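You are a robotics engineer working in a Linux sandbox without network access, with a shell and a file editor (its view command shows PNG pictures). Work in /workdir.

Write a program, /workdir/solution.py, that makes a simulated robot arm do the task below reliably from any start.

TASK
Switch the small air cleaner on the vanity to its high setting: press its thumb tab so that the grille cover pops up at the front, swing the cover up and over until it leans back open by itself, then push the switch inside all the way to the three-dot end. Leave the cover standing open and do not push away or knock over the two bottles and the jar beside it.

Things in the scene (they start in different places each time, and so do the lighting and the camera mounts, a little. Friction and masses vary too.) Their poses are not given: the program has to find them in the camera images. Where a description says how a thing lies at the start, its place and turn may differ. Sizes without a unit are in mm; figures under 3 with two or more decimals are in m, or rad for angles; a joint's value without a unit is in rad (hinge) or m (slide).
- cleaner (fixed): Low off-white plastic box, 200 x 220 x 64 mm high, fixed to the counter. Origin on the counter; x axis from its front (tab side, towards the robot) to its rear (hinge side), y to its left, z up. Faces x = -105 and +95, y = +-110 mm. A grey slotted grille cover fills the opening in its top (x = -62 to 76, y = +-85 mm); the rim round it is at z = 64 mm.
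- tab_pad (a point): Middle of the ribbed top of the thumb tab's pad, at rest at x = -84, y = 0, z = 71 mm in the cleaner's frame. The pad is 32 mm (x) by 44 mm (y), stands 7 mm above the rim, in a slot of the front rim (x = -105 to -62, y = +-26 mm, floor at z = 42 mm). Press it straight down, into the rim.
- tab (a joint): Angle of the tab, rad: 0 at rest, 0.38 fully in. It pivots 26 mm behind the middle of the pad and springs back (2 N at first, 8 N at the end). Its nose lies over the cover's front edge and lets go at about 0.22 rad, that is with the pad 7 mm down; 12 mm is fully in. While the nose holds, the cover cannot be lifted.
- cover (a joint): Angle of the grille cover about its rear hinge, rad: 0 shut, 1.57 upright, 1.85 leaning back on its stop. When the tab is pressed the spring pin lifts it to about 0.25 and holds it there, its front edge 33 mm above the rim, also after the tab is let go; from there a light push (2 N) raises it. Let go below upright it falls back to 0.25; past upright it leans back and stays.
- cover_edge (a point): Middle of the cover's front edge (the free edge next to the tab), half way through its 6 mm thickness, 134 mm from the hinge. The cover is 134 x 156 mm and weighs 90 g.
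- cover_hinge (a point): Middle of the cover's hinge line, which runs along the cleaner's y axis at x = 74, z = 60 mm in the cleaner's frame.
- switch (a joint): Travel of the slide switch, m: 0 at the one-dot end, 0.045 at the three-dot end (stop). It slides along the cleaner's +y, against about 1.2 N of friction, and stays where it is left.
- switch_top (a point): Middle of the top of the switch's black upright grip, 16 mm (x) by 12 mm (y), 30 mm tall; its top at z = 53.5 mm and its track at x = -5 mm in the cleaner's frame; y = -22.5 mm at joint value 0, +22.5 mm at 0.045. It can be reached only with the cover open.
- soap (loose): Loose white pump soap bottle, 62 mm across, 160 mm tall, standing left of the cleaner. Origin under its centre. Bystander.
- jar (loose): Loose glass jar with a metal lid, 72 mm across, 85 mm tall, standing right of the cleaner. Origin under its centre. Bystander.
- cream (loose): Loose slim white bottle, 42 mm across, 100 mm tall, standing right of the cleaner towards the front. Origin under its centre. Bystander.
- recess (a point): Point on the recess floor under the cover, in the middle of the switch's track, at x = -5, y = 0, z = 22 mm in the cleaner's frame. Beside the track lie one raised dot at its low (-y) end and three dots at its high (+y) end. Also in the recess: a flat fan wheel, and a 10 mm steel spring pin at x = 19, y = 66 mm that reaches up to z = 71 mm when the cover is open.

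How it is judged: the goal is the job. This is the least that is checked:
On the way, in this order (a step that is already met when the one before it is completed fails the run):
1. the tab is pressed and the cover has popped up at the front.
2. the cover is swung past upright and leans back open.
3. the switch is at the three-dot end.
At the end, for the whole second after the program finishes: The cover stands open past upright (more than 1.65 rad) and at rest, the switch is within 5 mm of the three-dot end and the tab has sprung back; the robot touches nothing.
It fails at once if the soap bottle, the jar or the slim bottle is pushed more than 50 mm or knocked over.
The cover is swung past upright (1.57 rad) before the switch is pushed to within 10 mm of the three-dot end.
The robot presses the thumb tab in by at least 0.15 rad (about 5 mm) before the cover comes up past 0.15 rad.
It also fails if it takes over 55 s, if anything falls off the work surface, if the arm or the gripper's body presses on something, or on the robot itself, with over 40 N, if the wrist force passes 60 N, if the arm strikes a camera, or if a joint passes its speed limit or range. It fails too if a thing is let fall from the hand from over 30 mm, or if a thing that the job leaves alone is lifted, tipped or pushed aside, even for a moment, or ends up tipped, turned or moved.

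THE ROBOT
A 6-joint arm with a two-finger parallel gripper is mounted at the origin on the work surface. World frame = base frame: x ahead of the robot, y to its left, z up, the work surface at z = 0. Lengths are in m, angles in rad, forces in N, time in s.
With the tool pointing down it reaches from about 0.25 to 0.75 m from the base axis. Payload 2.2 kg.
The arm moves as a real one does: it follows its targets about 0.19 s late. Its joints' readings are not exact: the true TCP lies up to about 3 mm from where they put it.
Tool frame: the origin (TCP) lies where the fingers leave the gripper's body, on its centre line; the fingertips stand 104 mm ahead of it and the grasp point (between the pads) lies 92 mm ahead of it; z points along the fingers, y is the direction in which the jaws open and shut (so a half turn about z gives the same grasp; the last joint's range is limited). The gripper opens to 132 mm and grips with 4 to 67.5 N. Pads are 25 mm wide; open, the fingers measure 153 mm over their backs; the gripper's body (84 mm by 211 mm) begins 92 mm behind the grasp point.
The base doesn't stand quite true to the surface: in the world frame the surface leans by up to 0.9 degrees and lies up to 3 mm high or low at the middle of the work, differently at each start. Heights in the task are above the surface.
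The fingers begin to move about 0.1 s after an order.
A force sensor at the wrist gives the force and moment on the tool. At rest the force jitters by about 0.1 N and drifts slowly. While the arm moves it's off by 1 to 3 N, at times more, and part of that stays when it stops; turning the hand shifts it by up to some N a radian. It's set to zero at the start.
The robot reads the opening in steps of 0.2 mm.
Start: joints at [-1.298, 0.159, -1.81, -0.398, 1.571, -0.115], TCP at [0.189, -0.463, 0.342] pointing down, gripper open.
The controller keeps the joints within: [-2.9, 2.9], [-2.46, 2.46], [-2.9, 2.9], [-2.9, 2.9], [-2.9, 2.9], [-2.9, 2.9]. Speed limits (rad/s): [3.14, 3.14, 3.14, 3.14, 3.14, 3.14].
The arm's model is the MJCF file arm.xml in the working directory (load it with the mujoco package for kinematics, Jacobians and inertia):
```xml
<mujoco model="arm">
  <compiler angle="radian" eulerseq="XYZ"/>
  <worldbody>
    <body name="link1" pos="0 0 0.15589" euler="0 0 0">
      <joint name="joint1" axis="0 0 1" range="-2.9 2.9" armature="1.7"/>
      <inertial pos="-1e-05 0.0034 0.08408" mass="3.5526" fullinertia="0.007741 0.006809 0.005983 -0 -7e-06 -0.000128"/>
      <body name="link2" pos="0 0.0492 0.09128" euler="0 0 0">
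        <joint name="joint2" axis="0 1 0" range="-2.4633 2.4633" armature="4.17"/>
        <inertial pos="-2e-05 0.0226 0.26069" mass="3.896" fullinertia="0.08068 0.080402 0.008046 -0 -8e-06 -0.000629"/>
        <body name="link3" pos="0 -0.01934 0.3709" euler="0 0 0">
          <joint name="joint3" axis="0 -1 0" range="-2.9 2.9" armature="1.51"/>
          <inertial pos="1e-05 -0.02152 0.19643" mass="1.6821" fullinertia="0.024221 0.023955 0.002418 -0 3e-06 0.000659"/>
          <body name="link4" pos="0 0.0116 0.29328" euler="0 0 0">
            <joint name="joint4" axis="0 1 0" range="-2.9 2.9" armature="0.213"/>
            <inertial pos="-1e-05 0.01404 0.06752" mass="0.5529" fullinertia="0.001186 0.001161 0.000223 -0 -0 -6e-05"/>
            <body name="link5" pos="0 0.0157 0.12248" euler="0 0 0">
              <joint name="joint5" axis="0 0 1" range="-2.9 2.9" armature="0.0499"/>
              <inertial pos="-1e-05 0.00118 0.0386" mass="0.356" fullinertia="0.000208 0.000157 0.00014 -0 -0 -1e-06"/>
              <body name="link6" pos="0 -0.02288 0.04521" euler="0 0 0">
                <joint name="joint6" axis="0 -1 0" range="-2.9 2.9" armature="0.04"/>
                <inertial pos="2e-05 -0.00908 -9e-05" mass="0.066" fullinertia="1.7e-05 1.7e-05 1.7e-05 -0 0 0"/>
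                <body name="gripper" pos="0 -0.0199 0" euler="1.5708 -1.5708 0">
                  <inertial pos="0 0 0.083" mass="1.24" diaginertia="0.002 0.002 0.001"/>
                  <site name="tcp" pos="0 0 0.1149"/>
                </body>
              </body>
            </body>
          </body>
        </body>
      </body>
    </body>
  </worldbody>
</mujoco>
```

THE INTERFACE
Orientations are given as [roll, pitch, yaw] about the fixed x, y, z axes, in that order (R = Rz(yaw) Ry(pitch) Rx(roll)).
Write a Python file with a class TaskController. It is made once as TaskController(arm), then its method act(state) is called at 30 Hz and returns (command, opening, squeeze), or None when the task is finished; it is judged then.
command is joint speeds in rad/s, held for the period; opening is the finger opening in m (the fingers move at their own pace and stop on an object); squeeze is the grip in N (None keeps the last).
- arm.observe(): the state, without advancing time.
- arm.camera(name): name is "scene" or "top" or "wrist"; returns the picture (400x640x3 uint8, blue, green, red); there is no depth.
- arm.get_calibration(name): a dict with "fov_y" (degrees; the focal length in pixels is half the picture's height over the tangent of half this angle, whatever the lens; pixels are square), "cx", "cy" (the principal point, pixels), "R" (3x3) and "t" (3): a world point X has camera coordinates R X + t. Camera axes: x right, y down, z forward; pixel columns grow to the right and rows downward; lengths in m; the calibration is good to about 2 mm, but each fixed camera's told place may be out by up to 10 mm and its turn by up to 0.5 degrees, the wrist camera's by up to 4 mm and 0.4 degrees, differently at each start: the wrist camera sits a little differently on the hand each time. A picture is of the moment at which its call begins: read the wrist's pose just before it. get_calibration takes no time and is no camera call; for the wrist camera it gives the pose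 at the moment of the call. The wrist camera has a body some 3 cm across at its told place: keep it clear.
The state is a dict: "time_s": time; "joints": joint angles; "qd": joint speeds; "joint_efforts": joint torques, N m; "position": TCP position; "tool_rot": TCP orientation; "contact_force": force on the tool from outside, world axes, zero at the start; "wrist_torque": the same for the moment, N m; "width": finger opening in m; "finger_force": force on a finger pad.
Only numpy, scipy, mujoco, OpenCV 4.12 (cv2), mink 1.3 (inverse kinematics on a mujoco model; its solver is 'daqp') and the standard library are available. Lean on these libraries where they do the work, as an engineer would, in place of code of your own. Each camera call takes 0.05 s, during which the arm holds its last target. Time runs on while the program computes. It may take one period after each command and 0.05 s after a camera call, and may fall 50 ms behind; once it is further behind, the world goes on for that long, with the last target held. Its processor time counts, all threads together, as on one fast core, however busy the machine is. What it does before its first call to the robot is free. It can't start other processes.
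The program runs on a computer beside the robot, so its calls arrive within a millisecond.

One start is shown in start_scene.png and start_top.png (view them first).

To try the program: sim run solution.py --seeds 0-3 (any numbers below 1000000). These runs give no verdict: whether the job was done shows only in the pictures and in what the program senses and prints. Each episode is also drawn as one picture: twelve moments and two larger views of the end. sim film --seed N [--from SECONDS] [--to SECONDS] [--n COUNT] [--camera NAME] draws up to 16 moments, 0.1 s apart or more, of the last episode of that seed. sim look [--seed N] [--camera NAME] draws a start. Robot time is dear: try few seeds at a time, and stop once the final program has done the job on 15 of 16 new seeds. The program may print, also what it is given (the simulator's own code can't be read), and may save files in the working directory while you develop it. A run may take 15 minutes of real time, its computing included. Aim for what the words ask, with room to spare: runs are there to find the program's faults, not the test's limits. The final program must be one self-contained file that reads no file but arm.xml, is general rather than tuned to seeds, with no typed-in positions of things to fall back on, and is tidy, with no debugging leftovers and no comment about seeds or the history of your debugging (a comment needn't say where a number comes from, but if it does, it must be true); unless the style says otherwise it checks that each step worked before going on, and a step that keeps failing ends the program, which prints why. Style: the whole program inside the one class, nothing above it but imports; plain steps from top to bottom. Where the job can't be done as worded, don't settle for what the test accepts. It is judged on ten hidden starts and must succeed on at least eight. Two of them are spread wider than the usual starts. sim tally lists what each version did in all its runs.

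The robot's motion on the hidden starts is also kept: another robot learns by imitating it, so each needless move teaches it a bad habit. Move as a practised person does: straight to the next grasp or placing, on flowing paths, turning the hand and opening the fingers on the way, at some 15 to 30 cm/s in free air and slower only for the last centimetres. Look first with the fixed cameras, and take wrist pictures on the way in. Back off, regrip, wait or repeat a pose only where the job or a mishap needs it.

View /workdir/start_scene.png

View /workdir/start_top.png

```bash
cd /workdir; ls -la; cat arm.xml; sim --help; nproc; python -c "import cv2,mujoco,scipy;print(cv2.__version__,mujoco.__version__,scipy.__version__)"
```

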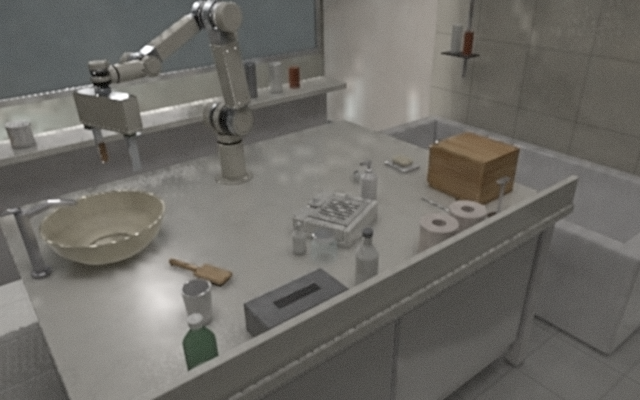

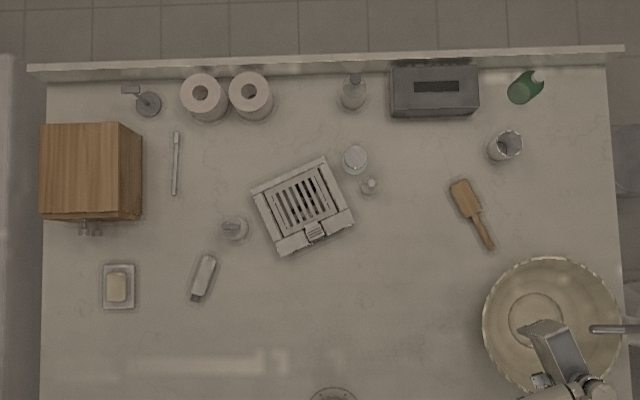

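```text
total 648
drwxr-xr-x  3 agent agent   4096 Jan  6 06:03 .
drwxr-xr-x 23 root  root    4096 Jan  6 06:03 ..
-rw-r--r--  1 agent agent   2059 Jan  1  1970 arm.xml
drwxr-xr-x  2 agent agent   4096 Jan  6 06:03 pics
-rw-r--r--  1 agent agent 346118 Jan  1  1970 start_scene.png
-rw-r--r--  1 agent agent 298936 Jan  1  1970 start_top.png
<mujoco model="arm">
  <compiler angle="radian" eulerseq="XYZ"/>
  <worldbody>
    <body name="link1" pos="0 0 0.15589" euler="0 0 0">
      <joint name="joint1" axis="0 0 1" range="-2.9 2.9" armature="1.7"/>
      <inertial pos="-1e-05 0.0034 0.08408" mass="3.5526" fullinertia="0.007741 0.006809 0.005983 -0 -7e-06 -0.000128"/>
      <body name="link2" pos="0 0.0492 0.09128" euler="0 0 0">
        <joint name="joint2" axis="0 1 0" range="-2.4633 2.4633" armature="4.17"/>
        <inertial pos="-2e-05 0.0226 0.26069" mass="3.896" fullinertia="0.08068 0.080402 0.008046 -0 -8e-06 -0.000629"/>
        <body name="link3" pos="0 -0.01934 0.3709" euler="0 0 0">
          <joint name="joint3" axis="0 -1 0" range="-2.9 2.9" armature="1.51"/>
          <inertial pos="1e-05 -0.02152 0.19643" mass="1.6821" fullinertia="0.024221 0.023955 0.002418 -0 3e-06 0.000659"/>
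          <body name="link4" pos="0 0.0116 0.29328" euler="0 0 0">
            <joint name="joint4" axis="0 1 0" range="-2.9 2.9" armature="0.213"/>
            <inertial pos="-1e-05 0.01404 0.06752" mass="0.5529" fullinertia="0.001186 0.001161 0.000223 -0 -0 -6e-05"/>
            <body name="link5" pos="0 0.0157 0.12248" euler="0 0 0">
              <joint name="joint5" axis="0 0 1" range="-2.9 2.9" armature="0.0499"/>
              <inertial pos="-1e-05 0.00118 0.0386" mass="0.356" fullinertia="0.000208 0.000157 0.00014 -0 -0 -1e-06"/>
              <body name="link6" pos="0 -0.02288 0.04521" euler="0 0 0">
                <joint name="joint6" axis="0 -1 0" range="-2.9 2.9" armature="0.04"/>
                <inertial pos="2e-05 -0.00908 -9e-05" mass="0.066" fullinertia="1.7e-05 1.7e-05 1.7e-05 -0 0 0"/>
                <body name="gripper" pos="0 -0.0199 0" euler="1.5708 -1.5708 0">
                  <inertial pos="0 0 0.083" mass="1.24" diaginertia="0.002 0.002 0.001"/>
                  <site name="tcp" pos="0 0 0.1149"/>
                </body>
              </body>
            </body>
          </body>
        </body>
      </body>
    </body>
  </worldbody>
</mujoco>usage: sim [-h] {run,look,film,tally} ...

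positional arguments:
  {run,look,film,tally}

options:
  -h, --help            show this help message and exit
4
4.12.0 3.10.0 1.16.1
```

```bash
cd /workdir; sim run --help; sim look --help; sim film --help; sim tally; for s in 0 1 2 3 4 5; do sim look --seed $s --camera top; done; sim look --seed 0 --camera wrist; ls pics
```

```text
usage: sim run [-h] [--seeds SEEDS] [--film] program

positional arguments:
  program

options:
  -h, --help     show this help message and exit
  --seeds SEEDS
  --film
usage: sim look [-h] [--seed SEED] [--camera CAMERA]

options:
  -h, --help       show this help message and exit
  --seed SEED
  --camera CAMERA
usage: sim film [-h] [--seed SEED] [--from START] [--to STOP] [--n N]
                [--camera CAMERA]

options:
  -h, --help       show this help message and exit
  --seed SEED
  --from START
  --to STOP
  --n N
  --camera CAMERA
no runs yet
picture: /workdir/pics/look_1.png
picture: /workdir/pics/look_2.png
picture: /workdir/pics/look_3.png
picture: /workdir/pics/look_4.png
picture: /workdir/pics/look_5.png
picture: /workdir/pics/look_6.png
picture: /workdir/pics/look_7.png
look_1.png
look_2.png
look_3.png
look_4.png
look_5.png
look_6.png
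look_7.png
```

```bash
cd /workdir; python -c "
import cv2,numpy as np
ims=[cv2.imread(f'pics/look_{i}.png') for i in range(1,8)]
print([i.shape for i in ims])
cv2.imwrite('m.png',np.vstack([np.hstack(ims[i:i+2]) for i in (0,2,4)]))
"
```

View /workdir/m.png

View /workdir/pics/look_7.png

```text
[(400, 640, 3), (400, 640, 3), (400, 640, 3), (400, 640, 3), (400, 640, 3), (400, 640, 3), (400, 640, 3)]
```

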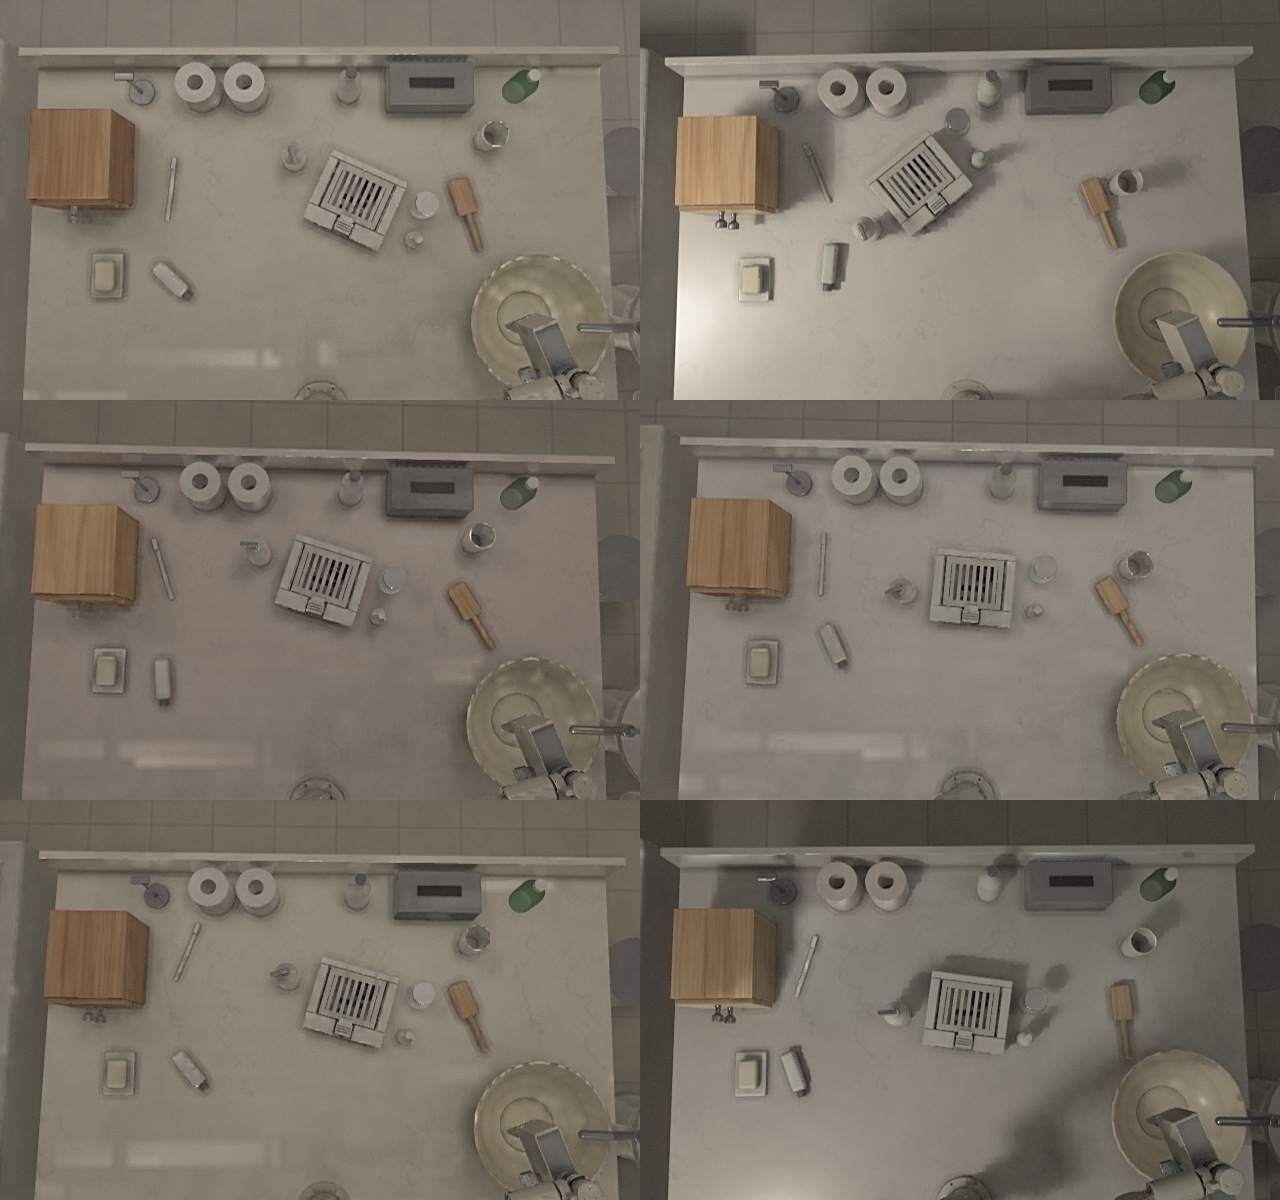

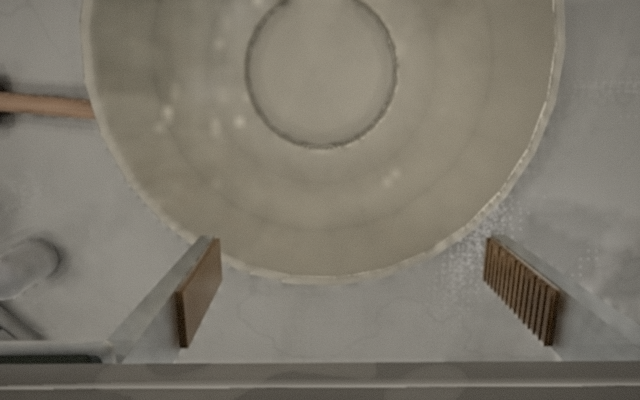

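```bash
cd /workdir; mkdir -p d; cat > probe0.py <<'E'
import numpy as np, cv2, pickle, time, glob
class TaskController:
    def __init__(s, arm): s.arm=arm
    def act(s, st):
        a=s.arm; o={'st':st}
        for n in ('top','scene','wrist'):
            o[n]=(a.get_calibration(n),a.camera(n))
        pickle.dump(o,open('d/p0_%d.pkl'%len(glob.glob('d/p0_*')),'wb'))
        np.set_printoptions(precision=4,suppress=True)
        print(st)
        for n in ('top','scene','wrist'):
            c=o[n][0]; print(n,c, -np.array(c['R']).T@np.array(c['t']))
        return None
E
sim run probe0.py --seeds 0-1; ls d pics
```

```text
seed 0: ran (1.45 s)
  peaks (forces smoothed over 0.04 s; joint_speed as a share of its limit): {'wrist_N': 0.03, 'joint_speed': 0.0}
  printed:
    {'time_s': 0.0, 'joints': array([-1.2976,  0.1594, -1.8106, -0.3971,  1.5708, -0.1147]), 'qd': array([ 0.0006, -0.0003, -0.0017, -0.0004, -0.0011, -0.0001]), 'joint_efforts': array([ -0.0548, -15.4652,  11.8016,  -2.9974,  -0.0036,   0.0032]), 'position': array([ 0.189 , -0.4626,  0.3413]), 'tool_rot': array([-3.1413,  0.0021, -1.183 ]), 'contact_force': array([0., 0., 0.]), 'wrist_torque': array([-0.0001, -0.0007,  0.0004]), 'finger_force': 0.0, 'width': 0.132288}
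    top {'fov_y': 41.758302948762335, 'cx': 321.62459401010517, 'cy': 200.08820156080006, 'R': array([[-0.0102, -0.9999, -0.0072],
           [-0.9959,  0.0108, -0.0902],
           [ 0.0903,  0.0063, -0.9959]]), 't': array([0.0022, 0.5675, 1.4116])} [ 0.4376 -0.0128  1.4571]
    scene {'fov_y': 43.98122614166118, 'cx': 322.28109528228606, 'cy': 212.09207277508938, 'R': array([[ 0.5985,  0.8011,  0.0106],
           [ 0.3944, -0.2831, -0.8742],
           [-0.6973,  0.5274, -0.4854]]), 't': array([-0.34  , -0.1446,  1.9927])} [ 1.65   -0.8195  0.8445]
    wrist {'fov_y': 51.288511695560196, 'cx': 316.4356270084811, 'cy': 200.83678779109312, 'R': array([[-0.9255, -0.3787, -0.0012],
           [-0.3676,  0.8976,  0.2433],
           [-0.091 ,  0.2256, -0.9699]]), 't': array([0.017 , 0.4535, 0.5627])} [ 0.2337 -0.5276  0.4355]
seed 1: ran (1.45 s)
  peaks (forces smoothed over 0.04 s; joint_speed as a share of its limit): {'wrist_N': 0.02, 'joint_speed': 0.0}
  printed:
    {'time_s': 0.0, 'joints': array([-1.2976,  0.1595, -1.8106, -0.3972,  1.5708, -0.1146]), 'qd': array([-0.0002,  0.0002, -0.0007,  0.0001,  0.0014,  0.0011]), 'joint_efforts': array([  0.1938, -15.5754,  11.7777,  -2.9871,   0.0261,   0.0076]), 'position': array([ 0.189 , -0.4626,  0.3413]), 'tool_rot': array([-3.1413,  0.0021, -1.183 ]), 'contact_force': array([0., 0., 0.]), 'wrist_torque': array([0.0085, 0.0057, 0.0032]), 'finger_force': 0.0, 'width': 0.132288}
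    top {'fov_y': 41.758302948762335, 'cx': 321.62459401010517, 'cy': 200.08820156080006, 'R': array([[-0.02  , -0.9998, -0.005 ],
           [-0.9961,  0.0204, -0.0862],
           [ 0.0863,  0.0033, -0.9963]]), 't': array([0.0288, 0.5582, 1.4309])} [0.4331 0.0127 1.4738]
    scene {'fov_y': 43.98122614166118, 'cx': 322.28109528228606, 'cy': 212.09207277508938, 'R': array([[ 0.6066,  0.795 ,  0.0019],
           [ 0.3701, -0.2802, -0.8857],
           [-0.7036,  0.538 , -0.4642]]), 't': array([-0.3497, -0.1462,  1.987 ])} [ 1.6642 -0.832   0.7936]
    wrist {'fov_y': 51.288511695560196, 'cx': 316.4356270084811, 'cy': 200.83678779109312, 'R': array([[-0.9255, -0.3786, -0.0012],
           [-0.3675,  0.8976,  0.2433],
           [-0.091 ,  0.2256, -0.9699]]), 't': array([0.017 , 0.4535, 0.5627])} [ 0.2337 -0.5276  0.4355]
2 run
d:
p0_0.pkl
p0_1.pkl

pics:
look_1.png
look_2.png
look_3.png
look_4.png
look_5.png
look_6.png
look_7.png
```

```bash
cd /workdir; cat > r0.py <<'E'
import numpy as np,cv2,pickle
out=[]
for i in (0,1):
    c,im=pickle.load(open(f'd/p0_{i}.pkl','rb'))['top']
    f=200/np.tan(np.radians(c['fov_y']/2))
    r,cc=np.mgrid[0:700,0:700]
    X=np.stack([0.85-r*.0008,0.28-cc*.0008,0*r+.064],-1)
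    p=X@c['R'].T+c['t']
    out.append(cv2.remap(im,(p[...,0]/p[...,2]*f+c['cx']).astype('f'),(p[...,1]/p[...,2]*f+c['cy']).astype('f'),cv2.INTER_CUBIC))
cv2.imwrite('m.png',cv2.convertScaleAbs(np.hstack(out),alpha=1.5))
E
python r0.py
```

View /workdir/m.png

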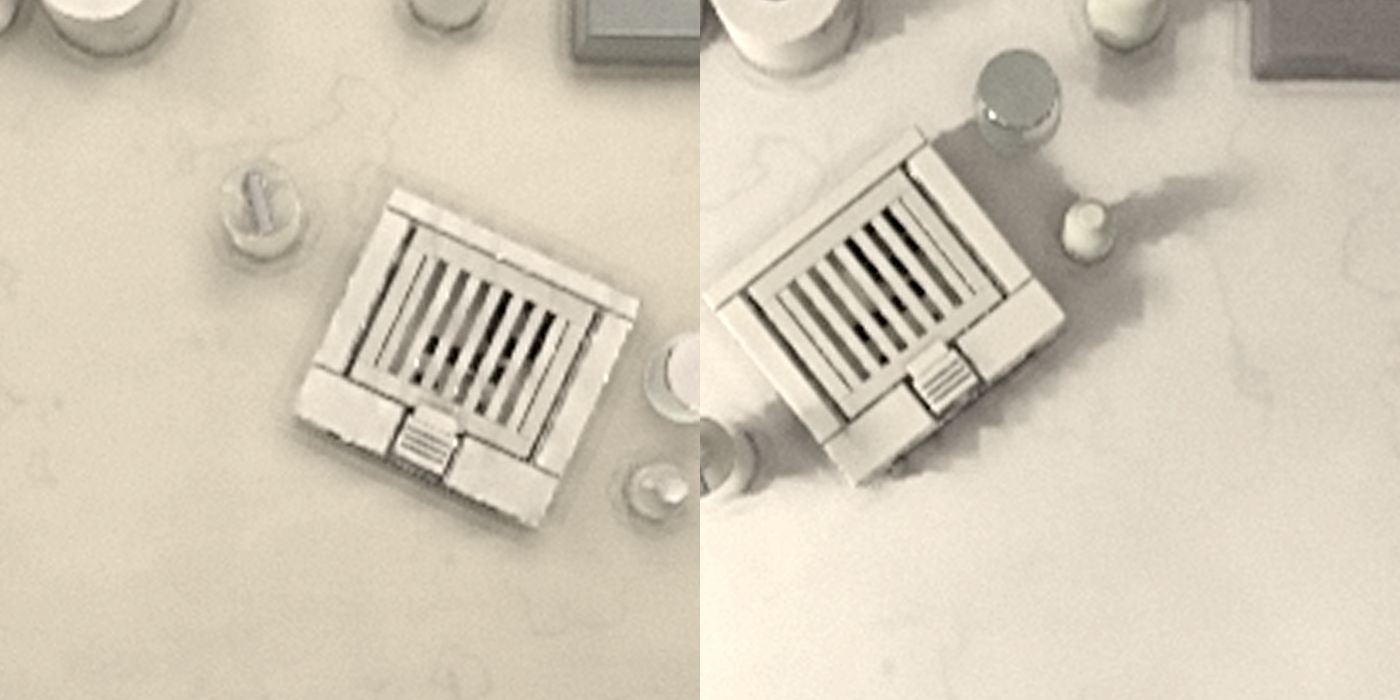

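```bash
cd /workdir; for s in 6 7 8 9 10 11 12 13 14 15 16 17; do sim look --seed $s --camera top >/dev/null; done
cat > coarse.py <<'E'
import numpy as np,cv2,pickle,time
def rects():
    r=[(-62,76,78,85),(-62,76,-85,-78),(-63,-61,-110,-26),(-63,-61,26,110),(74,77,-110,110),(-105,-62,22,26),(-105,-62,-26,-22)]
    r+=[(-44,54,y-4,y+4) for y in np.arange(-3,4)*15.3]
    return r
S=.003
def templ(yaw):
    n=101;k=4
    t=np.zeros((n*k,n*k),np.uint8);R=np.array([[np.cos(yaw),-np.sin(yaw)],[np.sin(yaw),np.cos(yaw)]])
    for x0,x1,y0,y1 in rects():
        p=np.array([[x0,y0],[x1,y0],[x1,y1],[x0,y1]])/1000@R.T/S*k+(n*k-1)/2
        cv2.fillConvexPoly(t,np.round(p*16).astype('i'),255,shift=4)
    t=cv2.resize(t.astype('f'),(n,n),interpolation=cv2.INTER_AREA)
    return cv2.GaussianBlur(t,(0,0),.7)-cv2.GaussianBlur(t,(0,0),3)
Y=np.radians(np.arange(-90,91,3));T=[templ(y) for y in Y]
def find(c,im):
    f=200/np.tan(np.radians(c['fov_y']/2))
    x,y=np.meshgrid(np.arange(.15,.95,S),np.arange(-.45,.45,S))
    p=np.stack([x,y,0*x+.064],-1)@c['R'].T+c['t']
    g=-np.log(cv2.cvtColor(im,cv2.COLOR_BGR2GRAY).astype('f')+8)
    g=cv2.remap(g,(p[...,0]/p[...,2]*f+c['cx']).astype('f'),(p[...,1]/p[...,2]*f+c['cy']).astype('f'),cv2.INTER_LINEAR,borderMode=cv2.BORDER_REPLICATE)
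    g=cv2.GaussianBlur(g,(0,0),.5)-cv2.GaussianBlur(g,(0,0),3)
    g=np.clip(g,-.2,.2)
    ms=np.array([cv2.matchTemplate(g,t,cv2.TM_CCOEFF_NORMED) for t in T])
    k,r,cc=np.unravel_index(ms.argmax(),ms.shape); b=ms.max()
    ms[max(0,k-4):k+5,r-3:r+4,cc-3:cc+4]=0
    return np.round([x[r+50,cc+50],y[r+50,cc+50],np.degrees(Y[k]),b,ms.max()],3)
if __name__=='__main__':
    c,im=pickle.load(open('d/p0_0.pkl','rb'))['top']
    for i in [*range(1,7),*range(8,20)]:
        t=time.process_time();print(i,find(c,cv2.imread(f'pics/look_{i}.png')),time.process_time()-t)
    ims=[cv2.imread(f'pics/look_{i}.png')[60:300,180:480] for i in range(8,20)]
    cv2.imwrite('m.png',np.vstack([np.hstack(ims[i:i+4]) for i in (0,4,8)]))
E
python coarse.py
```

View /workdir/m.png

```text
1 [  0.57   -0.096 -24.      0.455   0.329] 0.3179390040000001
2 [ 0.618  0.114 39.     0.432  0.311] 0.2803077669999998
3 [ 6.24e-01 -1.20e-02 -1.80e+01  4.47e-01  3.07e-01] 0.2869267980000001
4 [ 0.603 -0.036 -6.     0.424  0.31 ] 0.2980340119999998
5 [  0.564  -0.084 -15.      0.403   0.304] 0.29660220299999995
6 [ 0.537 -0.018 -9.     0.434  0.344] 0.30241811500000004
8 [ 0.537 -0.024 15.     0.473  0.352] 0.30004906300000034
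9 [ 6.06e-01 -1.20e-02 -2.70e+01  4.41e-01  3.19e-01] 0.30804545800000005
10 [ 0.546  0.162 33.     0.462  0.343] 0.30367327799999977
11 [ 0.51  -0.081 15.     0.421  0.31 ] 0.2899419270000001
12 [  0.543  -0.144 -42.      0.409   0.287] 0.2877437180000002
13 [  0.513  -0.105 -21.      0.429   0.302] 0.2900373500000004
14 [  0.564   0.078 -24.      0.456   0.352] 0.29795384500000033
15 [ 0.594 -0.039 -9.     0.465  0.359] 0.2866749669999997
16 [ 0.519  0.045 33.     0.44   0.348] 0.2877234080000006
17 [ 5.19e-01  1.20e-02 -3.90e+01  4.46e-01  3.47e-01] 0.2341772449999997
18 [ 0.516 -0.141 -9.     0.44   0.351] 0.24138807600000067
19 [ 0.516 -0.06   3.     0.47   0.372] 0.25602991399999997
```

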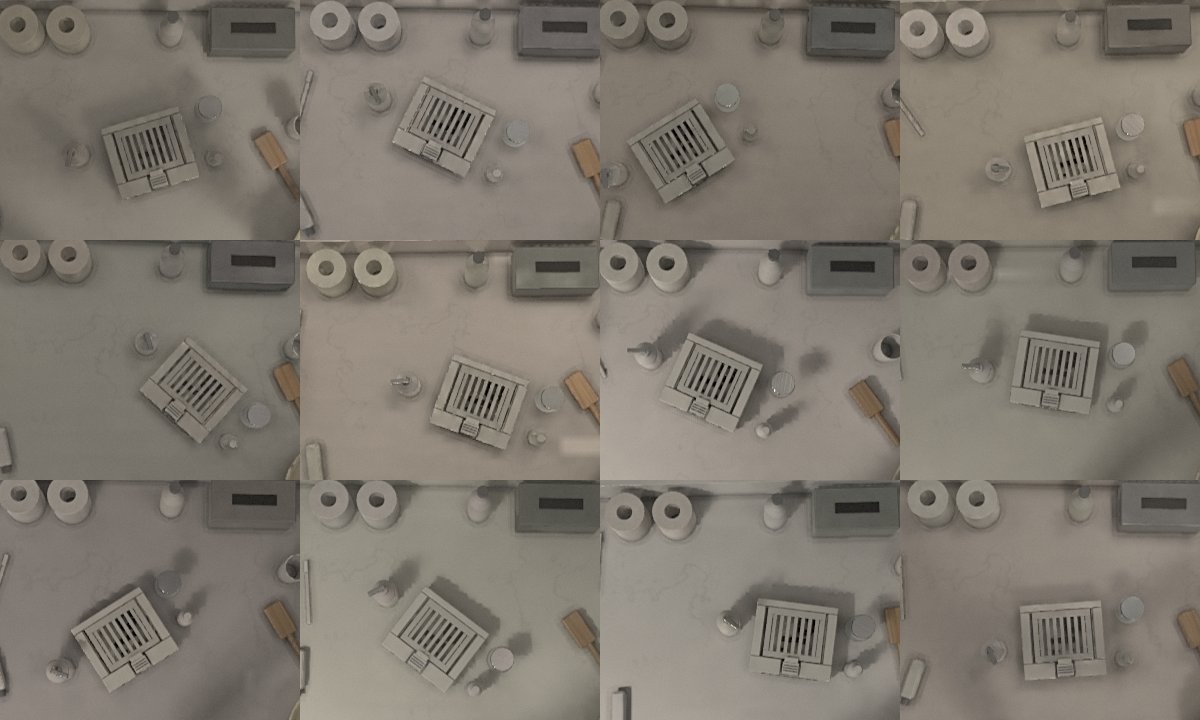

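```bash
cd /workdir; { sed '/^if __name__/,$d' coarse.py; cat <<'E'
import mujoco, mink, glob
from scipy.spatial.transform import Rotation as Rot
from scipy.interpolate import CubicSpline
class TaskController:
    def __init__(s, arm):
        s.arm=arm; s.m=mujoco.MjModel.from_xml_path('arm.xml'); s.cfg=mink.Configuration(s.m)
        s.task=mink.FrameTask('tcp','site',1,.3); s.g=s.run(); s.log=[]; s.pics=[]
    def act(s,st):
        s.st=st; r=next(s.g,None); s.log.append((st,s.cfg.q.copy())); 
        if r is None: pickle.dump((s.log,s.pics,s.fr),open('d/p1_%d.pkl'%len(glob.glob('d/p1_*')),'wb'))
        return r
    def step(s,p):
        R=Rot.from_euler('ZY',[p[4],-p[3]]).as_matrix()@np.diag([1,-1,-1])
        s.task.set_target(mink.SE3.from_rotation_and_translation(mink.SO3.from_matrix(R),p[:3]-.104*R[:,2]))
        q=s.cfg.q.copy()
        for _ in range(2): s.cfg.integrate_inplace(mink.solve_ik(s.cfg,[s.task],1,'daqp',1e-6),1)
        s.p=p
        return (s.cfg.q-q)*30,0.,20.
    def go(s,pts,T,snap=()):
        pts=np.array([s.p,*pts]); d=np.r_[0,np.cumsum(np.linalg.norm(np.diff(pts*[1,1,1,.2,.2],axis=0),axis=1))]
        c=CubicSpline(d/d[-1],pts,bc_type='natural'); n=int(T*30)
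        for i in range(1,n+1):
            u=i/n
            if i in snap: s.snap()
            yield s.step(c(u*u*(3-2*u)))
    def snap(s):
        st=s.arm.observe(); c=s.arm.get_calibration('wrist'); s.pics.append((st,c,s.arm.camera('wrist')))
    def run(s):
        x,y,a,*_=s.fr=find(s.arm.get_calibration('top'),s.arm.camera('top')); a=np.radians(a); print(s.fr)
        s.cfg.update(s.st['joints'])
        s.p=np.r_[s.st['position']-[0,0,.104],0,s.st['tool_rot'][2]]
        W=lambda X,Y,Z,t:np.array([x+X*np.cos(a)-Y*np.sin(a),y+X*np.sin(a)+Y*np.cos(a),Z,np.radians(t),a])
        yield from s.go([W(-.1,-.03,.19,15),W(-.084,0,.11,20)],3,(55,62,69,76,83,90))
        for _ in range(20): yield s.step(s.p)
        s.snap()
        yield from s.go([W(-.05,0,.2,0)],1.2)
        for _ in range(20): yield s.step(s.p)
        s.snap()
E
} > probe1.py; sim run probe1.py --seeds 0-1
python -c "
import pickle,cv2,numpy as np
l,p,f=pickle.load(open('d/p1_0.pkl','rb'))
cv2.imwrite('m.png',np.vstack([np.hstack([p[i][2],p[i+1][2]]) for i in (0,2,4,6)]))
for st,q in l[::6]: print(round(st['time_s'],3),(st['joints']-q).round(4),st['contact_force'].round(2),st['width'])
"
```

View /workdir/m.png

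```text
seed 0: ran (7.28 s)
  peaks (forces smoothed over 0.04 s; joint_speed as a share of its limit): {'wrist_N': 1.22, 'joint_speed': 0.42}
  printed:
    [  0.57   -0.096 -24.      0.455   0.329]
seed 1: ran (7.28 s)
  peaks (forces smoothed over 0.04 s; joint_speed as a share of its limit): {'wrist_N': 1.3, 'joint_speed': 0.35}
  printed:
    [ 0.609  0.135 39.     0.451  0.332]
seed 0 drawn, picture: /workdir/pics/film_4_0.png
seed 1 drawn, picture: /workdir/pics/film_4_1.png
2 run
0.0 [-0.0006  0.001   0.0022  0.0034  0.      0.0005] [0. 0. 0.] 0.132288
0.25 [-0.0268  0.0231  0.0139 -0.0061 -0.0002  0.0227] [-0.15 -0.16 -1.35] 0.114798
0.45 [-0.065   0.048   0.0227 -0.027  -0.0007  0.0505] [-1.21 -0.49 -0.04] 0.059784
0.65 [-0.1028  0.0591  0.0171 -0.0418 -0.0021  0.0708] [-0.22 -0.31 -1.77] 0.006201
0.85 [-0.1406  0.0536 -0.0008 -0.0526 -0.0039  0.0803] [-1.25 -0.86 -1.1 ] 0.000477
1.05 [-0.1691  0.0289 -0.0301 -0.0503 -0.0061  0.0824] [-1.86 -0.3   2.19] 0.000477
1.25 [-0.1798 -0.0055 -0.0518 -0.0309 -0.0096  0.0828] [0.1  0.5  0.26] 0.000477
1.45 [-0.1696 -0.0432 -0.0537  0.0021 -0.0151  0.0836] [ 2.5   2.13 -0.44] 0.000477
1.65 [-0.1436 -0.0648 -0.0339  0.0524 -0.0226  0.0807] [-1.2   3.4  -0.64] 0.000477
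1.85 [-0.1111 -0.0716  0.0048  0.1023 -0.0308  0.0691] [1.25 1.64 4.22] 0.000477
2.1 [-0.0725 -0.0695  0.0609  0.1492 -0.0356  0.0428] [0.2  0.95 0.74] 0.000477
2.35 [-0.0462 -0.073   0.0958  0.1925 -0.0369  0.0156] [0.11 1.23 1.72] 0.000477
2.6 [-0.0273 -0.0834  0.1068  0.2174 -0.0327 -0.0081] [-0.52  1.59  1.23] 0.000477
2.85 [-0.0154 -0.0893  0.086   0.201  -0.0243 -0.0222] [ 0.39  0.59 -0.25] 0.000477
3.1 [-0.008  -0.0712  0.0479  0.1347 -0.0144 -0.0185] [-0.28  0.47 -1.08] 0.000477
3.35 [-0.0014 -0.0297  0.0138  0.045  -0.0052 -0.0083] [-1.01  0.12 -0.73] 0.000477
3.55 [ 0.0004 -0.0094  0.0035  0.0092 -0.0013 -0.0025] [-0.1   0.97 -0.32] 0.000477
3.75 [ 0.0004 -0.0032  0.0017  0.0017 -0.0004 -0.0008] [ 0.42  0.78 -0.01] 0.000477
3.95 [ 0.0004 -0.0014  0.0013  0.0002 -0.0001 -0.0003] [-0.18  0.65 -0.14] 0.000477
4.2 [-0.0086  0.0156 -0.0213 -0.0514  0.0142 -0.0055] [-0.11  0.69  0.1 ] 0.000477
4.4 [-0.0274  0.0492 -0.0804 -0.1557  0.043  -0.0174] [-0.55  0.81  0.52] 0.000477
4.6 [-0.0377  0.0468 -0.1265 -0.2217  0.0595 -0.0264] [0.82 0.1  0.69] 0.000477
4.8 [-0.0379  0.0241 -0.1514 -0.2336  0.0604 -0.0296] [-0.21  0.48  0.6 ] 0.000477
5.0 [-0.03    0.003  -0.1409 -0.1959  0.0486 -0.0259] [-0.64  0.11  1.02] 0.000477
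5.2 [-0.0158 -0.0059 -0.0846 -0.1101  0.0268 -0.0147] [-0.2   0.96  0.42] 0.000477
5.4 [-0.0033 -0.0043 -0.0209 -0.0268  0.0071 -0.0031] [-0.06  0.53 -0.1 ] 0.000477
5.6 [-0.0007 -0.0016 -0.0047 -0.0053  0.0016 -0.0005] [-0.04  1.   -0.17] 0.000477
5.8 [-0.0003 -0.001  -0.0006 -0.0014  0.0004 -0.0001] [ 0.02  0.76 -0.03] 0.000477
```

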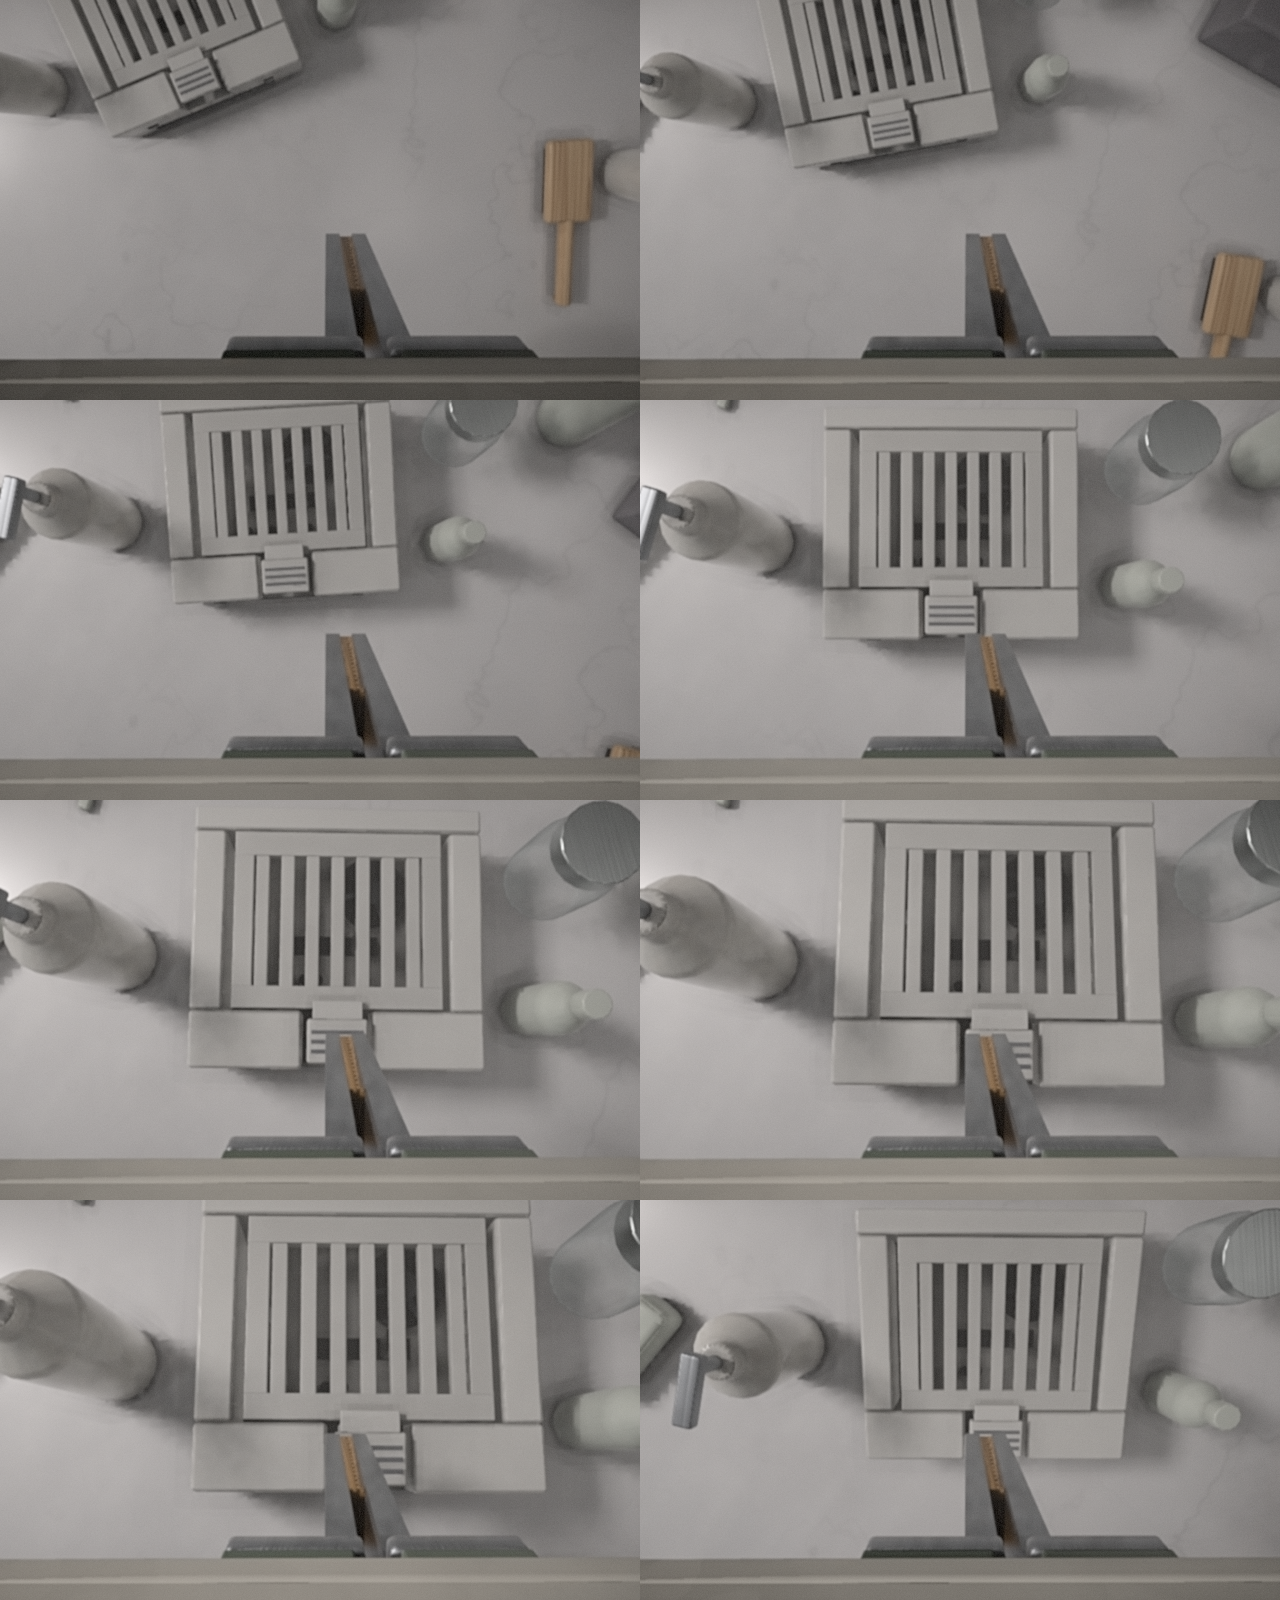

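```bash
cd /workdir; cat > r1.py <<'E'
import numpy as np,cv2,pickle
out=[]
for i,k in ((0,4),(1,4)):
    l,p,fr=pickle.load(open(f'd/p1_{i}.pkl','rb'));st,c,im=p[k]
    f=200/np.tan(np.radians(c['fov_y']/2));a=np.radians(fr[2])
    r,cc=np.mgrid[0:780,0:780]
    u,v=.13-r/3000,.13-cc/3000
    X=np.stack([fr[0]+u*np.cos(a)-v*np.sin(a),fr[1]+u*np.sin(a)+v*np.cos(a),0*r+.064],-1)
    q=X@c['R'].T+c['t']
    out.append(cv2.remap(im,(q[...,0]/q[...,2]*f+c['cx']).astype('f'),(q[...,1]/q[...,2]*f+c['cy']).astype('f'),cv2.INTER_CUBIC))
    from scipy.spatial.transform import Rotation as Rot
    R=Rot.from_euler('xyz',st['tool_rot']).as_matrix()
    print(R.T@(-c['R'].T@c['t']-st['position']))
    for x in(-.0125,.0125):
      for y in (-.0105,.0105):
        for z in (.104,0):
          q=c['R']@(st['position']+R@[x,y,z])+c['t'];print(x,y,z,q[:2]/q[2]*f+[c['cx'],c['cy']])
    out.append(cv2.resize(im[220:376,280:436],None,fx=5,fy=5,interpolation=cv2.INTER_CUBIC))
cv2.imwrite('m.png',cv2.convertScaleAbs(np.vstack([np.hstack(out[:2]),np.hstack(out[2:])]),alpha=1.4))
E
python r1.py
```

View /workdir/m.png

View /workdir/pics/film_4_0.png

```text
[ 0.07689182 -0.0168262  -0.09435953]
-0.0125 -0.0105 0.104 [329.03886634 276.55816133]
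-0.0125 -0.0105 0 [339.90301853 436.49693668]
-0.0125 0.0105 0.104 [369.91365027 276.59501858]
-0.0125 0.0105 0 [417.25104709 436.5914774 ]
0.0125 -0.0105 0.104 [329.43058106 230.16604073]
0.0125 -0.0105 0 [341.27561845 355.39210018]
0.0125 0.0105 0.104 [371.49044007 230.20005533]
0.0125 0.0105 0 [422.97993765 355.47868269]
[ 0.07688352 -0.01683064 -0.09435844]
-0.0125 -0.0105 0.104 [329.03917509 276.54293512]
-0.0125 -0.0105 0 [339.90946535 436.47306256]
-0.0125 0.0105 0.104 [369.91440455 276.58016388]
-0.0125 0.0105 0 [417.25904211 436.56776667]
0.0125 -0.0105 0.104 [329.43173081 230.14978746]
0.0125 -0.0105 0 [341.28407731 355.36496353]
0.0125 0.0105 0.104 [371.49207588 230.18426932]
0.0125 0.0105 0 [422.99017807 355.45200698]
```

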